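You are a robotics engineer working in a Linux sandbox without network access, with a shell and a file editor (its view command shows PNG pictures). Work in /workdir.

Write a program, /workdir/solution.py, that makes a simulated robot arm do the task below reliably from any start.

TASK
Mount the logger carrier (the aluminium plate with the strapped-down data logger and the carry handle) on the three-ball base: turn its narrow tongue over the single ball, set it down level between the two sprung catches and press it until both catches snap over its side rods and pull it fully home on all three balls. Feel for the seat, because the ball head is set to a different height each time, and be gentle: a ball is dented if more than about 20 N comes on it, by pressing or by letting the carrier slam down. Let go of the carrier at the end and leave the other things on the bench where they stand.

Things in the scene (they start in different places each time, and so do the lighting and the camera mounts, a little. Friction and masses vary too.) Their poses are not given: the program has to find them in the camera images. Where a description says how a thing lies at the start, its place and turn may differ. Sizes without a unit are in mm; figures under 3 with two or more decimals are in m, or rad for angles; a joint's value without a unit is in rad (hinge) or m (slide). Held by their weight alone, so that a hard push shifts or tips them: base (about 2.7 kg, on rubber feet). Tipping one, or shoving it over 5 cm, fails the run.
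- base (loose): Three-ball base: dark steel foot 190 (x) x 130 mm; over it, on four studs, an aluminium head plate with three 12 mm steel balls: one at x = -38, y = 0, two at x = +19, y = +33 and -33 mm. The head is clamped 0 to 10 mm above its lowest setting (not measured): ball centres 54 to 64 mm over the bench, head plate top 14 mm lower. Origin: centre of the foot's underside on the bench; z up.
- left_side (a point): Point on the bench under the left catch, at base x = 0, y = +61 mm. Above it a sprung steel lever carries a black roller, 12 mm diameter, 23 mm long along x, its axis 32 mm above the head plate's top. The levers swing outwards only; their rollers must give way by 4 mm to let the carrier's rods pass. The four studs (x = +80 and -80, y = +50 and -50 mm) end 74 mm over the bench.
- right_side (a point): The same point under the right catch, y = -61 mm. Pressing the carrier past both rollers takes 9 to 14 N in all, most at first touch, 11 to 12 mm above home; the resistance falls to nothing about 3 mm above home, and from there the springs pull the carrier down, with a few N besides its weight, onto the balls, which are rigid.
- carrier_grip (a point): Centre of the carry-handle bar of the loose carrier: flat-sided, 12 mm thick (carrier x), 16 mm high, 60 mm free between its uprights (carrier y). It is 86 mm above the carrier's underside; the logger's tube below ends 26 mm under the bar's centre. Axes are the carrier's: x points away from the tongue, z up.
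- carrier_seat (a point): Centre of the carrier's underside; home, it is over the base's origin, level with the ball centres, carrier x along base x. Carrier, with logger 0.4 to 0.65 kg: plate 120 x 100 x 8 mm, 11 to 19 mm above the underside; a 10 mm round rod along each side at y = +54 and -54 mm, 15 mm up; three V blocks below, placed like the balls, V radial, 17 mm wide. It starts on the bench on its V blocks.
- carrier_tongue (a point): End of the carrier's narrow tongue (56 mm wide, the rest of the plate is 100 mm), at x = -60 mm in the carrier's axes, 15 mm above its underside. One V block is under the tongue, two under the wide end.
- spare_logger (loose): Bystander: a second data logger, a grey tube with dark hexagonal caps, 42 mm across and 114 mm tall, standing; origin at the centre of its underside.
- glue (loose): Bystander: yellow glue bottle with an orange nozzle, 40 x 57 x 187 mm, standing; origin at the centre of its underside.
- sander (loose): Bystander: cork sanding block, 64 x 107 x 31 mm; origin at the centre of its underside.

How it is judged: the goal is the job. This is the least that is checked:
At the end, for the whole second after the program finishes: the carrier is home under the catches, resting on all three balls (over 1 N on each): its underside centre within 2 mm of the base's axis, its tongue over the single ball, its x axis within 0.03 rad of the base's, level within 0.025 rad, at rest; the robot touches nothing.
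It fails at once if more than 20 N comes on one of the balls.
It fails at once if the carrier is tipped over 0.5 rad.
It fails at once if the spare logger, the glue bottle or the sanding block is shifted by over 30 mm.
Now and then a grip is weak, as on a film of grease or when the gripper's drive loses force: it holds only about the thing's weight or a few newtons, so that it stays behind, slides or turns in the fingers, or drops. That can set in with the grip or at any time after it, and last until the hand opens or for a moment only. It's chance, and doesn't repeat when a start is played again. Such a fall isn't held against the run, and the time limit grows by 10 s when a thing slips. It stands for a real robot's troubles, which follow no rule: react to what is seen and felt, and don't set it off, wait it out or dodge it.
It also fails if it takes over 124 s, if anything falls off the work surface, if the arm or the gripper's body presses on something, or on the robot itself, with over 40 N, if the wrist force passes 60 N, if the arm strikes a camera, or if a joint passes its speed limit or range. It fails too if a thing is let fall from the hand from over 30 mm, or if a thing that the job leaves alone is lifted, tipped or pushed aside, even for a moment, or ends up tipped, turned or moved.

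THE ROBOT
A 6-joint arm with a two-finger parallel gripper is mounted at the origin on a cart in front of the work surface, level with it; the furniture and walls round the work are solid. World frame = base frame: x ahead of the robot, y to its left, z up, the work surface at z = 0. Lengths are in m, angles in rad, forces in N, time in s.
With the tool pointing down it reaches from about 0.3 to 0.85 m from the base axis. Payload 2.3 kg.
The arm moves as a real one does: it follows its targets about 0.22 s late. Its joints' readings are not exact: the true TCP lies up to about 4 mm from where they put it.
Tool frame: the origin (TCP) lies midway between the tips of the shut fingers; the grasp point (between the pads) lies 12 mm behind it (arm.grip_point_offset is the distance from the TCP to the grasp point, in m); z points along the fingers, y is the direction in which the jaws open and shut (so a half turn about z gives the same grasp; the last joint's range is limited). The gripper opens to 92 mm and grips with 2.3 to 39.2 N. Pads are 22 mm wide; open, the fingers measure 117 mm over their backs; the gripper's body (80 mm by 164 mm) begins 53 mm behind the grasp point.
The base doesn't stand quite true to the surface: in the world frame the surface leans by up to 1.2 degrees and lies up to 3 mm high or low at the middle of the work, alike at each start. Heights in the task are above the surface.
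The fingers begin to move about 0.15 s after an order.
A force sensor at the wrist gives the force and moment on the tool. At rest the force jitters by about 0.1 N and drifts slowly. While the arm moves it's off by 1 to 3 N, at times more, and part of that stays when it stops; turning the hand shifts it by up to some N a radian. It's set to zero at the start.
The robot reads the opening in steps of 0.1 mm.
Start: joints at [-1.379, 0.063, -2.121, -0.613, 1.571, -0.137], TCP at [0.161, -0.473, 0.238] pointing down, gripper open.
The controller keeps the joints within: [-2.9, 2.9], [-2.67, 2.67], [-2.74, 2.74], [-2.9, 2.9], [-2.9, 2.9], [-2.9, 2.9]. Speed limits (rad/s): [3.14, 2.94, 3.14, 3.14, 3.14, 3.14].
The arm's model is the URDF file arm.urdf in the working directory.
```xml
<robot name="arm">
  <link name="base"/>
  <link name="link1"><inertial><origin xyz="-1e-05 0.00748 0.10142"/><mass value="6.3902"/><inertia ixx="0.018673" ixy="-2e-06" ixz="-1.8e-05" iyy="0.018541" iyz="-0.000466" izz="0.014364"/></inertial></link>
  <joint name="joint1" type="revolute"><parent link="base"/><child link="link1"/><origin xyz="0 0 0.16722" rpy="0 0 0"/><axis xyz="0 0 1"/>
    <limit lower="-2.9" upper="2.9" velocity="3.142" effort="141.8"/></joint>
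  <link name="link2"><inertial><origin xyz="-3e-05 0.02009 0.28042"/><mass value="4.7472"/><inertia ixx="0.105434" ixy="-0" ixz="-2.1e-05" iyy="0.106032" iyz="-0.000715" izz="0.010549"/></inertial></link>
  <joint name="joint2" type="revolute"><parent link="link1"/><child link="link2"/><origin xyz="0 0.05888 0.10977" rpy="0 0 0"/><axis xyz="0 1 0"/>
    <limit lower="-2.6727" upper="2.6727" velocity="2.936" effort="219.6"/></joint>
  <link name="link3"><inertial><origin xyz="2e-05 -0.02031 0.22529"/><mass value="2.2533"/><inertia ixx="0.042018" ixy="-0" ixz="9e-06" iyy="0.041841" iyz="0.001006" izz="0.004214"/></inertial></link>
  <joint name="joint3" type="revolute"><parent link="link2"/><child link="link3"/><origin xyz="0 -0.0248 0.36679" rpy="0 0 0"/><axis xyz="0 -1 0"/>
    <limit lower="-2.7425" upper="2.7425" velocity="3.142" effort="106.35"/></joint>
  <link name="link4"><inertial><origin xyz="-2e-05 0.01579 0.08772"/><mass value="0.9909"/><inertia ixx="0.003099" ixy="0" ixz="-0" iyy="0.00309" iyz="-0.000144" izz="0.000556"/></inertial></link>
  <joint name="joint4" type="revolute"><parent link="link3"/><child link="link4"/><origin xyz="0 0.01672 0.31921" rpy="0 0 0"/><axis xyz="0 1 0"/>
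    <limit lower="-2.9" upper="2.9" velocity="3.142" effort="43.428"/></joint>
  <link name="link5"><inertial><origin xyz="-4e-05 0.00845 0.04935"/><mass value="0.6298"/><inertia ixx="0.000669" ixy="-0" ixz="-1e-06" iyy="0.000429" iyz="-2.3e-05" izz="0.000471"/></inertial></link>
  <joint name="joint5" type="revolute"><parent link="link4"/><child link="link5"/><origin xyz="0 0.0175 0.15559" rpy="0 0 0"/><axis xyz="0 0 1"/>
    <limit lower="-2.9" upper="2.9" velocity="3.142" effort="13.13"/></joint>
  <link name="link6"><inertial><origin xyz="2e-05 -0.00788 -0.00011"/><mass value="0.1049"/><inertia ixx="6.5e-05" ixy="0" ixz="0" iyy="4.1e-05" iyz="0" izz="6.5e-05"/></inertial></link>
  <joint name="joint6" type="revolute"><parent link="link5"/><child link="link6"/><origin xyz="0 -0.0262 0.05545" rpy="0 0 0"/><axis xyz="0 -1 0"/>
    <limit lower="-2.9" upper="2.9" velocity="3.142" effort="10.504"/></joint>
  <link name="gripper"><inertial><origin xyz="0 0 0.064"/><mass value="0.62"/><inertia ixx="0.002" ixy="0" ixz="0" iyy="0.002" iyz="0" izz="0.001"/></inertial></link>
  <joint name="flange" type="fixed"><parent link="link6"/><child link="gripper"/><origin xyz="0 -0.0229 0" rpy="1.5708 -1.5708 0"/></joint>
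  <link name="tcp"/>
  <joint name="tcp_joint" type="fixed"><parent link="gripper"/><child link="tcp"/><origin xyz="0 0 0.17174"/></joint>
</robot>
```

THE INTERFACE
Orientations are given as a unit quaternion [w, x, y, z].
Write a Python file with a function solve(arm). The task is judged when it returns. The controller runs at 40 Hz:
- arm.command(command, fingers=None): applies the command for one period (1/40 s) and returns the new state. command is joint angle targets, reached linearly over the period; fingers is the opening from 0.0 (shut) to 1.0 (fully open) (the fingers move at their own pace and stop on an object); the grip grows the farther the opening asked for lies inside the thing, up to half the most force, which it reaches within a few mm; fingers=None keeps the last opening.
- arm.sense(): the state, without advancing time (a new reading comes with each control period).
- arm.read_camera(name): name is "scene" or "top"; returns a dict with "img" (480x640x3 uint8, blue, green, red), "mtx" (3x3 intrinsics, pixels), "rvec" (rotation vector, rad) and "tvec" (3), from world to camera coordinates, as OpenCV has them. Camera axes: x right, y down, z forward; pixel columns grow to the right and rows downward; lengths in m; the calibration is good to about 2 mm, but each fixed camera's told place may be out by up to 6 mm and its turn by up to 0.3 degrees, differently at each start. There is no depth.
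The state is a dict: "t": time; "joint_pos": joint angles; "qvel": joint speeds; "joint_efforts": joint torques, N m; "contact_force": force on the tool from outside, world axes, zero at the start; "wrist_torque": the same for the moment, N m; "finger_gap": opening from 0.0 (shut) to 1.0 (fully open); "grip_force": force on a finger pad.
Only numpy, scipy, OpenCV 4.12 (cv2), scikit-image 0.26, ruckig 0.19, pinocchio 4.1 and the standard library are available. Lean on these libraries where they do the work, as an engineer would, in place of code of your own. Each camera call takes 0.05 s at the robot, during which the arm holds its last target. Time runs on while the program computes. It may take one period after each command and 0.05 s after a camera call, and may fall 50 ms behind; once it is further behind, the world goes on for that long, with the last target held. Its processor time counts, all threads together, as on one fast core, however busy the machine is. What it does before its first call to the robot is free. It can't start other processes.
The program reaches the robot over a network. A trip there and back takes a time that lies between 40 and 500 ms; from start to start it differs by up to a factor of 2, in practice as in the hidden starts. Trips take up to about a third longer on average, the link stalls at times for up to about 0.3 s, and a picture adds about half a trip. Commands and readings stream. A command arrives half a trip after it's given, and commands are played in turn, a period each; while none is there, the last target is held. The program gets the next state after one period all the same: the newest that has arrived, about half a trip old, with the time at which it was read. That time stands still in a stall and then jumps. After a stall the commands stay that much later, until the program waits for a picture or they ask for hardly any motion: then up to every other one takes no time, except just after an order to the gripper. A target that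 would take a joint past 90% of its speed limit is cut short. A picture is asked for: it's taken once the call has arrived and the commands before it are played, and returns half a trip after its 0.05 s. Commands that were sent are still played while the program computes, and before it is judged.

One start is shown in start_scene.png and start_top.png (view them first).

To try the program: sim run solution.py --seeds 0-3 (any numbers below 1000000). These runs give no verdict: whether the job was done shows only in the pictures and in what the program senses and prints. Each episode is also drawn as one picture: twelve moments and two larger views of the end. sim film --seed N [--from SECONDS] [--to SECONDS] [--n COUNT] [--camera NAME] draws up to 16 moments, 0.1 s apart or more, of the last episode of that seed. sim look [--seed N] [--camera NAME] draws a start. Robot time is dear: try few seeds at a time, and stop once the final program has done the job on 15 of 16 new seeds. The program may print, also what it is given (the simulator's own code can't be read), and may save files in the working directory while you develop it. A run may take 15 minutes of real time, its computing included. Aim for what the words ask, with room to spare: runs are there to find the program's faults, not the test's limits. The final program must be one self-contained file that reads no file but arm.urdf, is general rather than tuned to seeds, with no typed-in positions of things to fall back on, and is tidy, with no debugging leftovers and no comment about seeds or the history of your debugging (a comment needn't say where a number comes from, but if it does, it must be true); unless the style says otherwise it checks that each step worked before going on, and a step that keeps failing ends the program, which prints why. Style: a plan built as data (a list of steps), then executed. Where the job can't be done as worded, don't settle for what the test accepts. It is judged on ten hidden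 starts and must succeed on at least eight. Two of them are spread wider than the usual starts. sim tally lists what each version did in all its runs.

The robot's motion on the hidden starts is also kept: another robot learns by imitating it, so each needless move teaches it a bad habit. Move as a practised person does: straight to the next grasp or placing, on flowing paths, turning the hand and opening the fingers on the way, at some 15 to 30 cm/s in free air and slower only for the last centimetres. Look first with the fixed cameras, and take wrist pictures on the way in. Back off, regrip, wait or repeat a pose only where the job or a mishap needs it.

View /workdir/start_scene.png

View /workdir/start_top.png

```bash
cd /workdir; ls -la; sim --help; sim run --help; sim look --help; sim film --help; nproc; python3 -V
```

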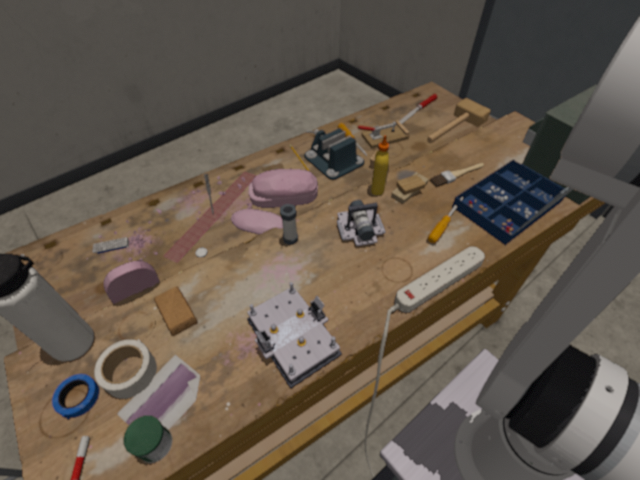

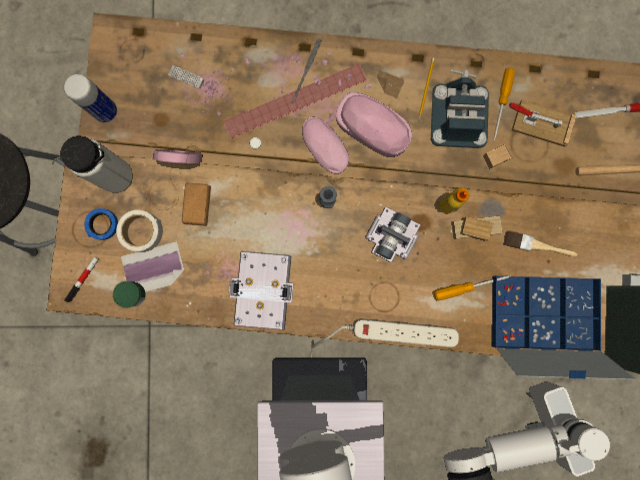

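```text
total 860
drwxr-xr-x  3 agent agent   4096 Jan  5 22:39 .
drwxr-xr-x 23 root  root    4096 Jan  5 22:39 ..
-rw-r--r--  1 agent agent   3055 Jan  1  1970 arm.urdf
drwxr-xr-x  2 agent agent   4096 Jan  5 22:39 pics
-rw-r--r--  1 agent agent 383954 Jan  1  1970 start_scene.png
-rw-r--r--  1 agent agent 476921 Jan  1  1970 start_top.png
usage: sim [-h] {run,look,film,tally} ...

positional arguments:
  {run,look,film,tally}

options:
  -h, --help            show this help message and exit
usage: sim run [-h] [--seeds SEEDS] [--film] program

positional arguments:
  program

options:
  -h, --help     show this help message and exit
  --seeds SEEDS
  --film
usage: sim look [-h] [--seed SEED] [--camera CAMERA]

options:
  -h, --help       show this help message and exit
  --seed SEED
  --camera CAMERA
usage: sim film [-h] [--seed SEED] [--from START] [--to STOP] [--n N]
                [--camera CAMERA]

options:
  -h, --help       show this help message and exit
  --seed SEED
  --from START
  --to STOP
  --n N
  --camera CAMERA
4
Python 3.13.15
```

```bash
cd /workdir; sim look --seed 1; sim look --seed 2 --camera top; ls -la pics; mkdir -p data; cat > cap.py <<'E'
import numpy as np, pickle, time, glob
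def solve(arm):
    d={}
    print(arm.sense(), [a for a in dir(arm) if not a.startswith('_')])
    for n in ('top','scene'):
        d[n]=arm.read_camera(n); print(n,{k:v for k,v in d[n].items() if k!='img'}, arm.sense()['t'])
    d['top2']=arm.read_camera('top');d['scene2']=arm.read_camera('scene')
    k=len(glob.glob('/workdir/data/c*.pkl'))
    pickle.dump(d,open(f'/workdir/data/c{k}.pkl','wb'))
E
time sim run cap.py --seeds 0; ls data pics
```

```text
picture: /workdir/pics/look_1.png
picture: /workdir/pics/look_2.png
total 856
drwxr-xr-x 2 agent agent   4096 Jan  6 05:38 .
drwxr-xr-x 3 agent agent   4096 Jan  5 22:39 ..
-rw-r--r-- 1 agent agent 383743 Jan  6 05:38 look_1.png
-rw-r--r-- 1 agent agent 479728 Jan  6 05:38 look_2.png
seed 0: ran (3.73 s)
  peaks (forces smoothed over 0.04 s; joint_speed as a share of its limit): {'wrist_N': 0.02, 'joint_speed': 0.0}
  printed:
    {'t': 0.0, 'joint_pos': array([-1.3790066 ,  0.06341113, -2.12151303, -0.61255675,  1.57080636,
           -0.13704027]), 'qvel': array([ 7.53557317e-04, -4.35023606e-04, -9.04938237e-04, -4.56003357e-04,
           -1.52818977e-03,  5.68120737e-06]), 'joint_efforts': array([-2.20730869e-01, -1.80381883e+01,  1.37703557e+01, -3.71318275e+00,
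           -1.71087567e-02,  5.38320044e-03]), 'contact_force': array([0., 0., 0.]), 'wrist_torque': array([-6.93931416e-05, -9.76383672e-04,  5.90624637e-04]), 'grip_force': 0.0, 'finger_gap': 1.0003267262034414} ['IKError', 'command', 'grip_point_offset', 'read_camera', 'sense']
    top {'mtx': array([[657.02816794,   0.        , 313.62167975],
           [  0.        , 657.02816794, 237.88771519],
           [  0.        ,   0.        ,   1.        ]]), 'rvec': array([ 2.18202476, -2.17671167,  0.07385085]), 'tvec': array([0.01841749, 0.55577901, 1.6325342 ])} 0.4167
    scene {'mtx': array([[397.44515968,   0.        , 313.30735714],
           [  0.        , 397.44515968, 246.84326696],
           [  0.        ,   0.        ,   1.        ]]), 'rvec': array([ 1.12851392, -2.46813835,  0.83236946]), 'tvec': array([0.32869557, 0.35787958, 0.71274051])} 1.025
1 run
data:
c0.pkl

pics:
look_1.png
look_2.png

real	0m6.613s
user	0m0.027s
sys	0m0.004s
```

```bash
cd /workdir; cat > cap.py <<'E'
import numpy as np, pickle, time, glob
def solve(arm):
    d={}
    for n in ('top','scene'):
        d[n]=arm.read_camera(n)
    k=int(abs(d['top']['tvec'][0])*1e8)
    print(k, arm.sense()['t'])
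    pickle.dump(d,open(f'/workdir/data/k{k}.pkl','wb'))
E
sim run cap.py --seeds 1-11 | tee cap.log | grep -v peaks; python3 - <<'E'
import re,os
t=open('/workdir/cap.log').read()
for s,k in re.findall(r'seed (\d+):.*?printed:\s+(\d+)',t,re.S): os.rename(f'/workdir/data/k{k}.pkl',f'/workdir/data/c{s}.pkl')
import pickle,cv2,numpy as np
for n in('top','scene'):
    im=[pickle.load(open(f'/workdir/data/c{s}.pkl','rb'))[n]['img'] for s in range(12)]
    cv2.imwrite(f'/workdir/all_{n}.png',np.vstack([np.hstack(im[i:i+3]) for i in range(0,12,3)]))
E
```

View /workdir/all_top.png

View /workdir/all_scene.png

```text
seed 1: ran (2.9 s)
  printed:
    1326388 1.3417
seed 2: ran (2.43 s)
  printed:
    2408858 0.9667
seed 3: ran (2.59 s)
  printed:
    1221797 1.0917
seed 4: ran (2.73 s)
  printed:
    1605960 1.2083
seed 5: ran (2.84 s)
  printed:
    1487028 1.2917
seed 6: ran (2.76 s)
  printed:
    1637638 1.2333
seed 7: ran (2.36 s)
  printed:
    844301 0.9
seed 8: ran (3.02 s)
  printed:
    1192468 1.45
seed 9: ran (2.87 s)
  printed:
    1780579 1.325
seed 10: ran (2.61 s)
  printed:
    346134 1.1083
seed 11: ran (2.78 s)
  printed:
    346389 1.2417
11 run
```

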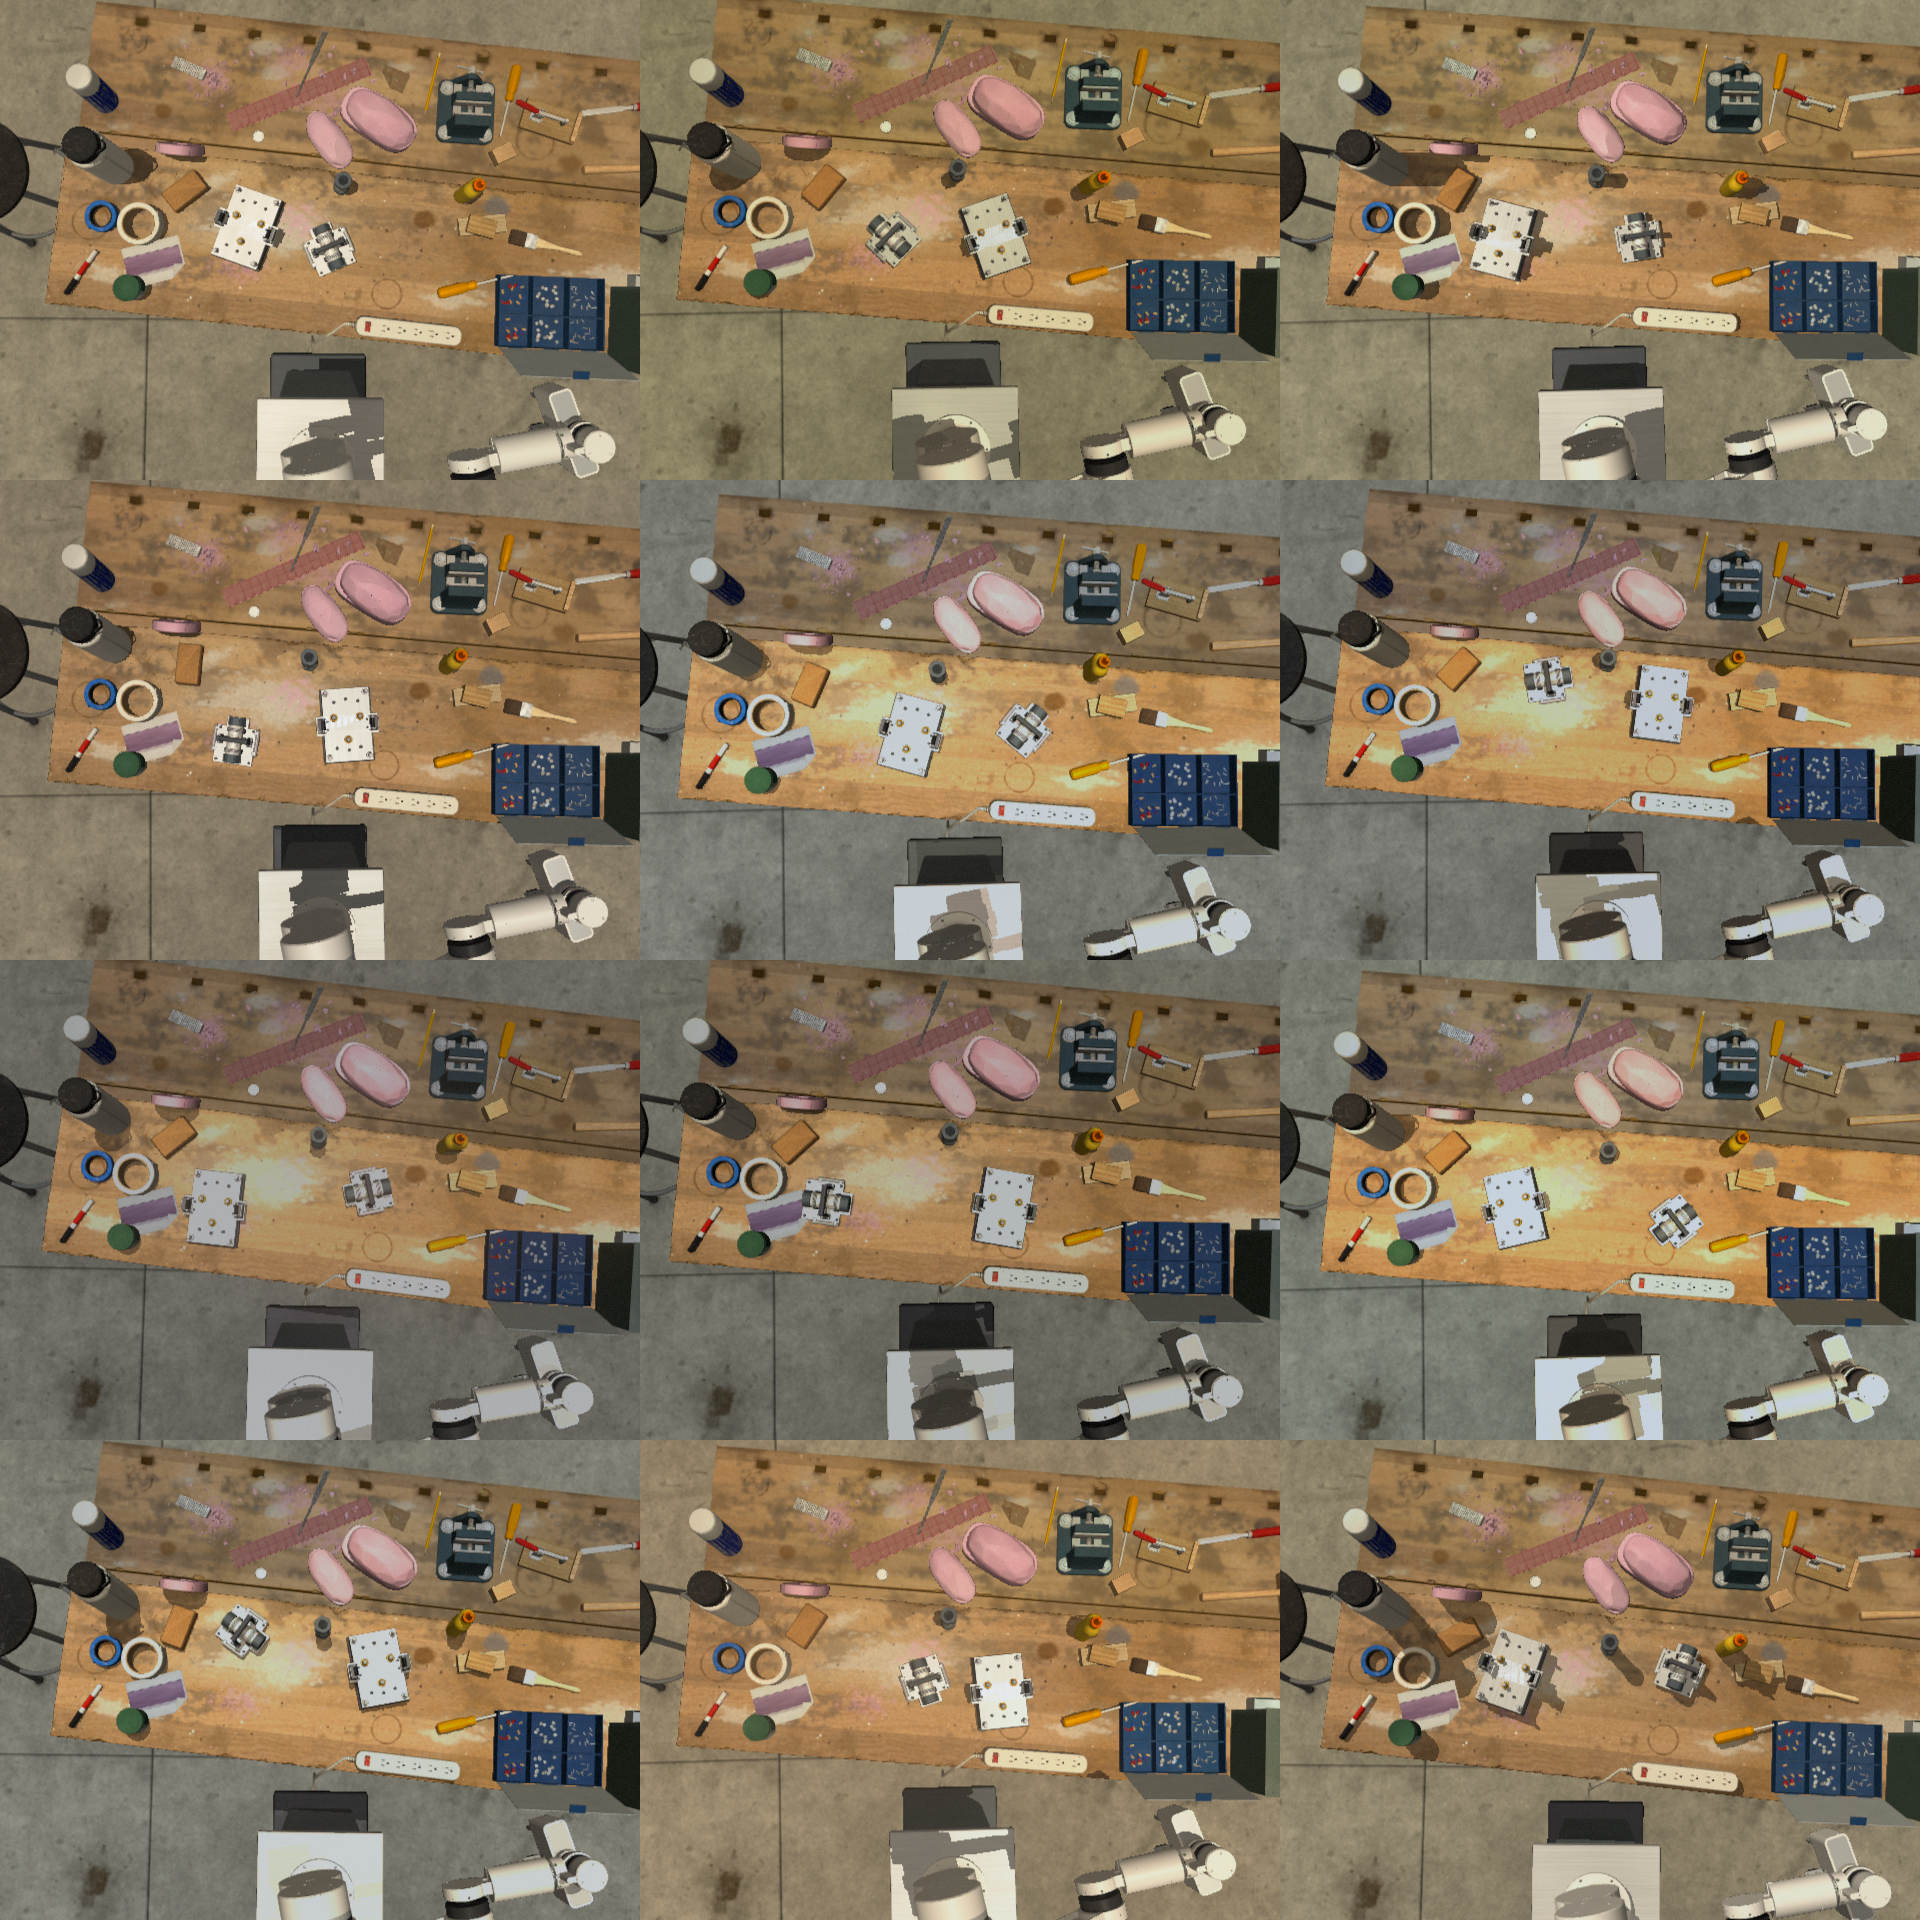

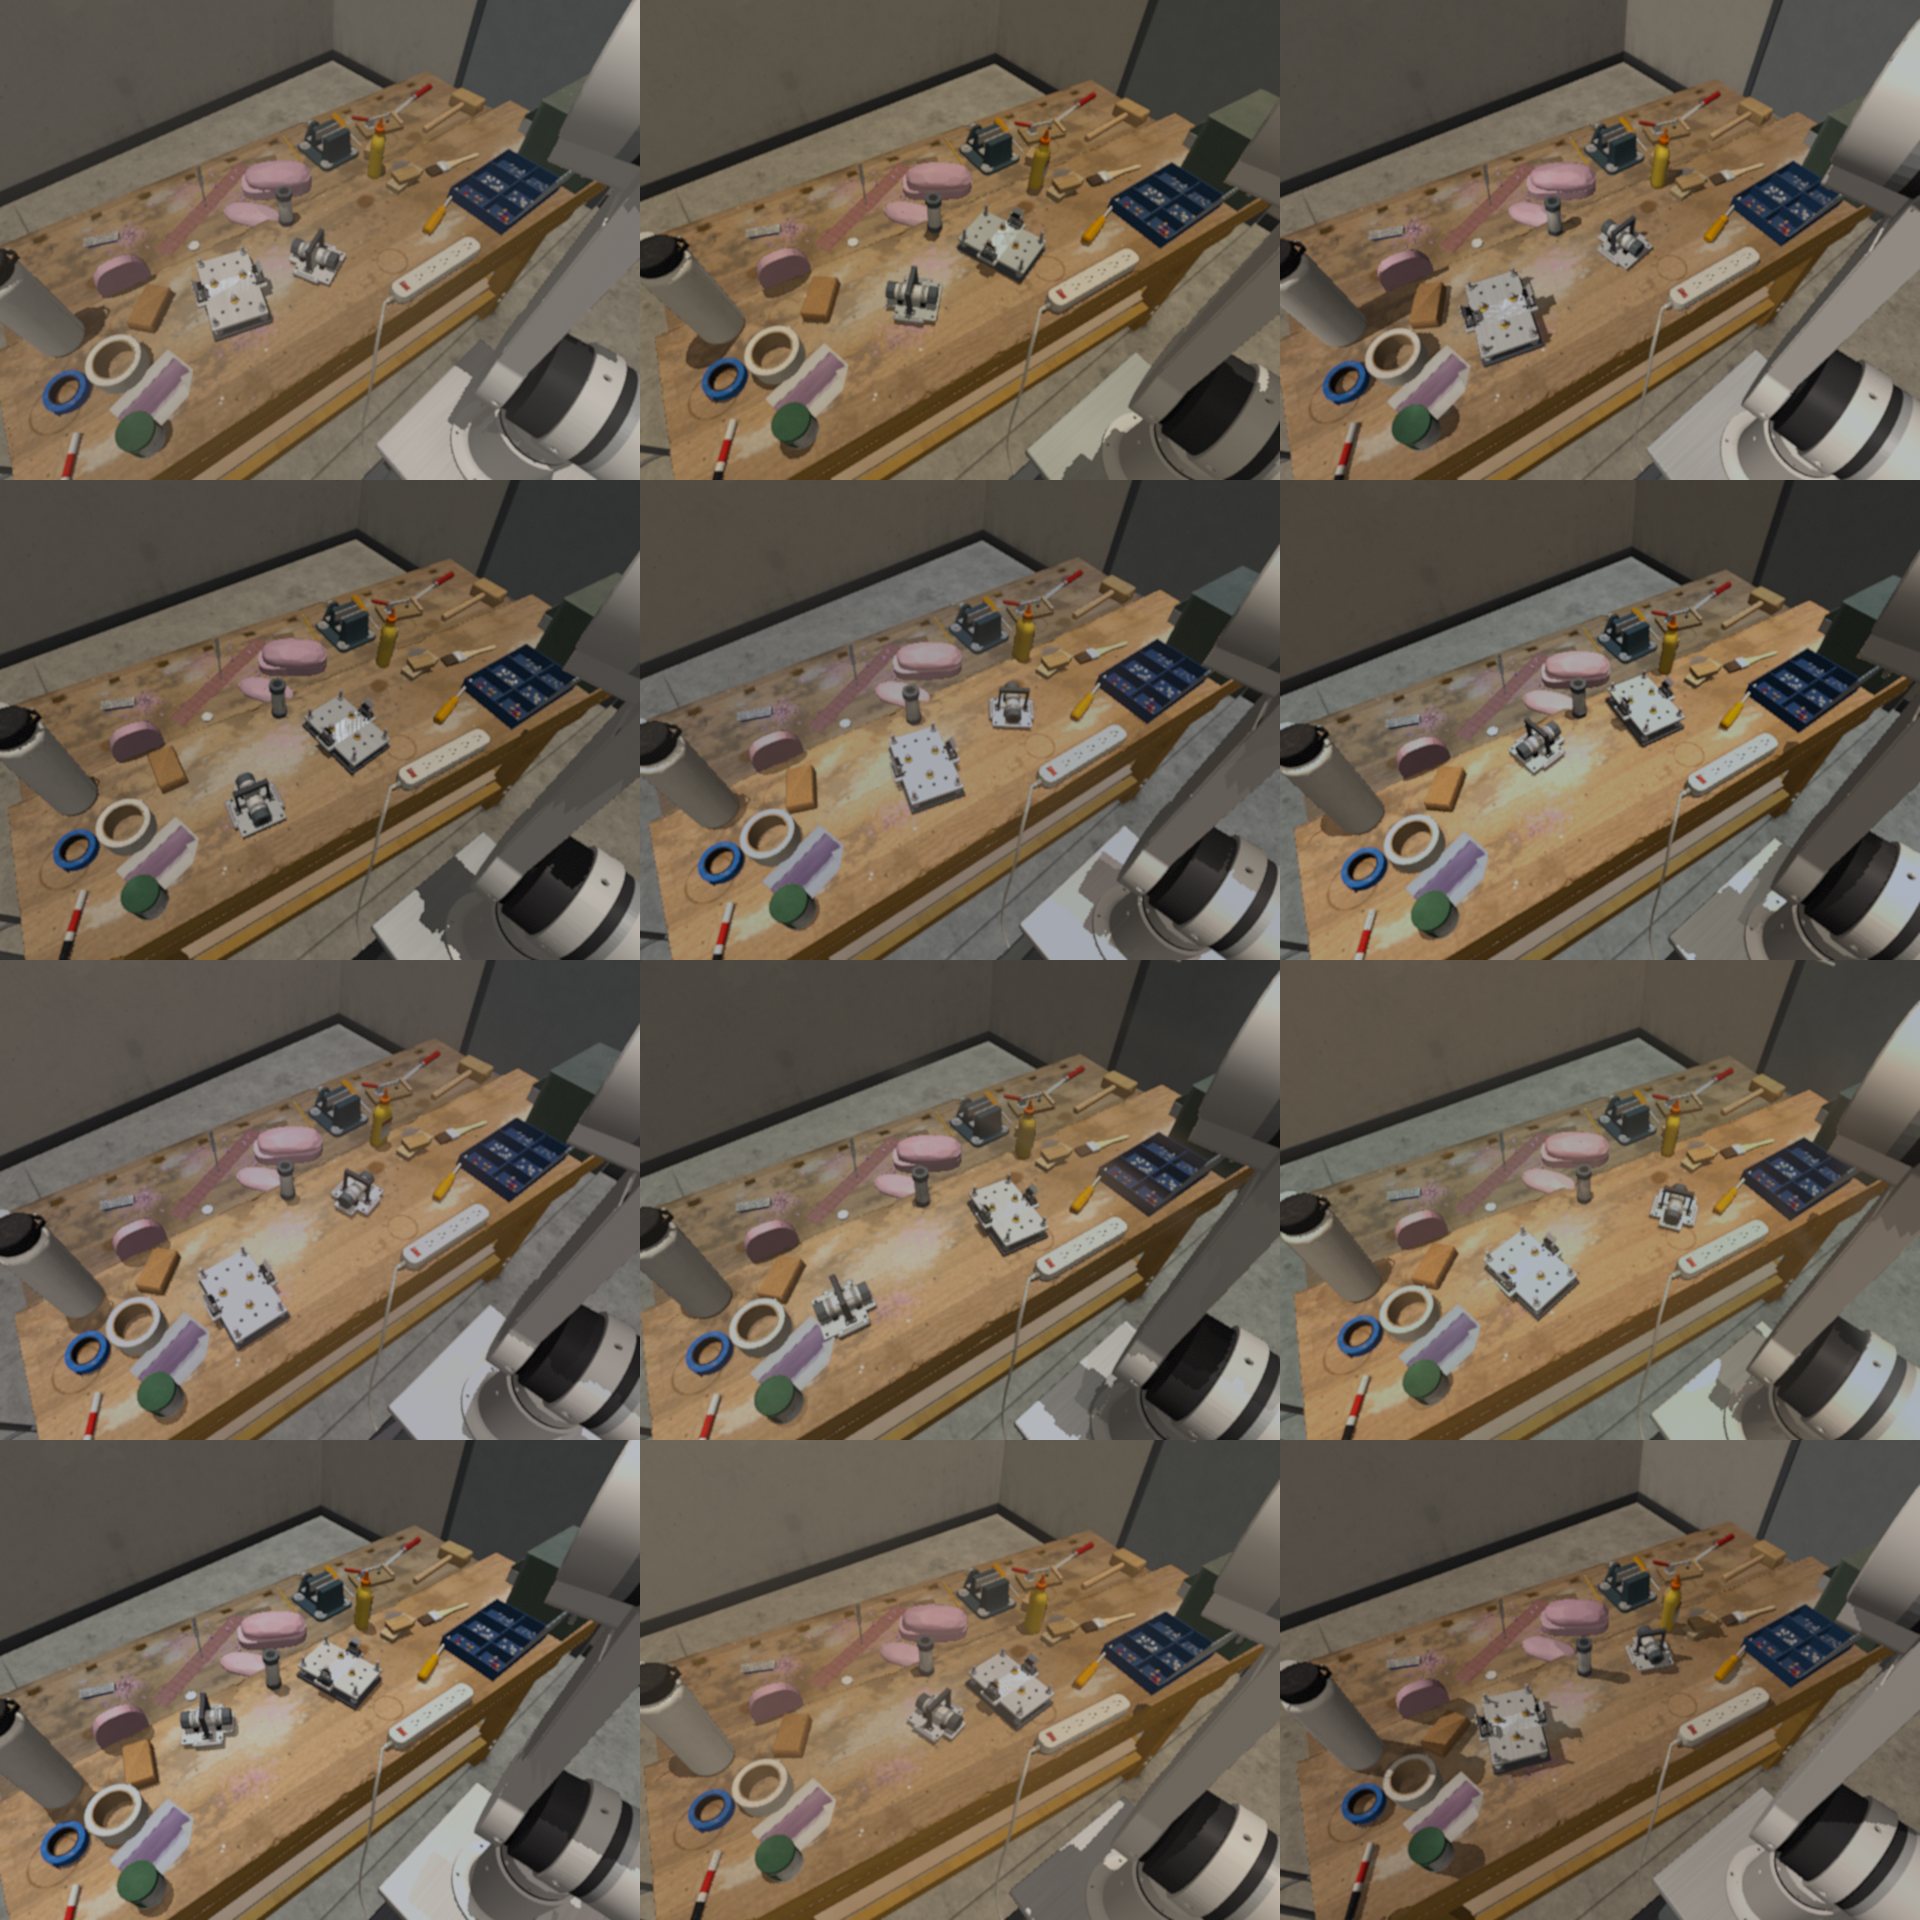

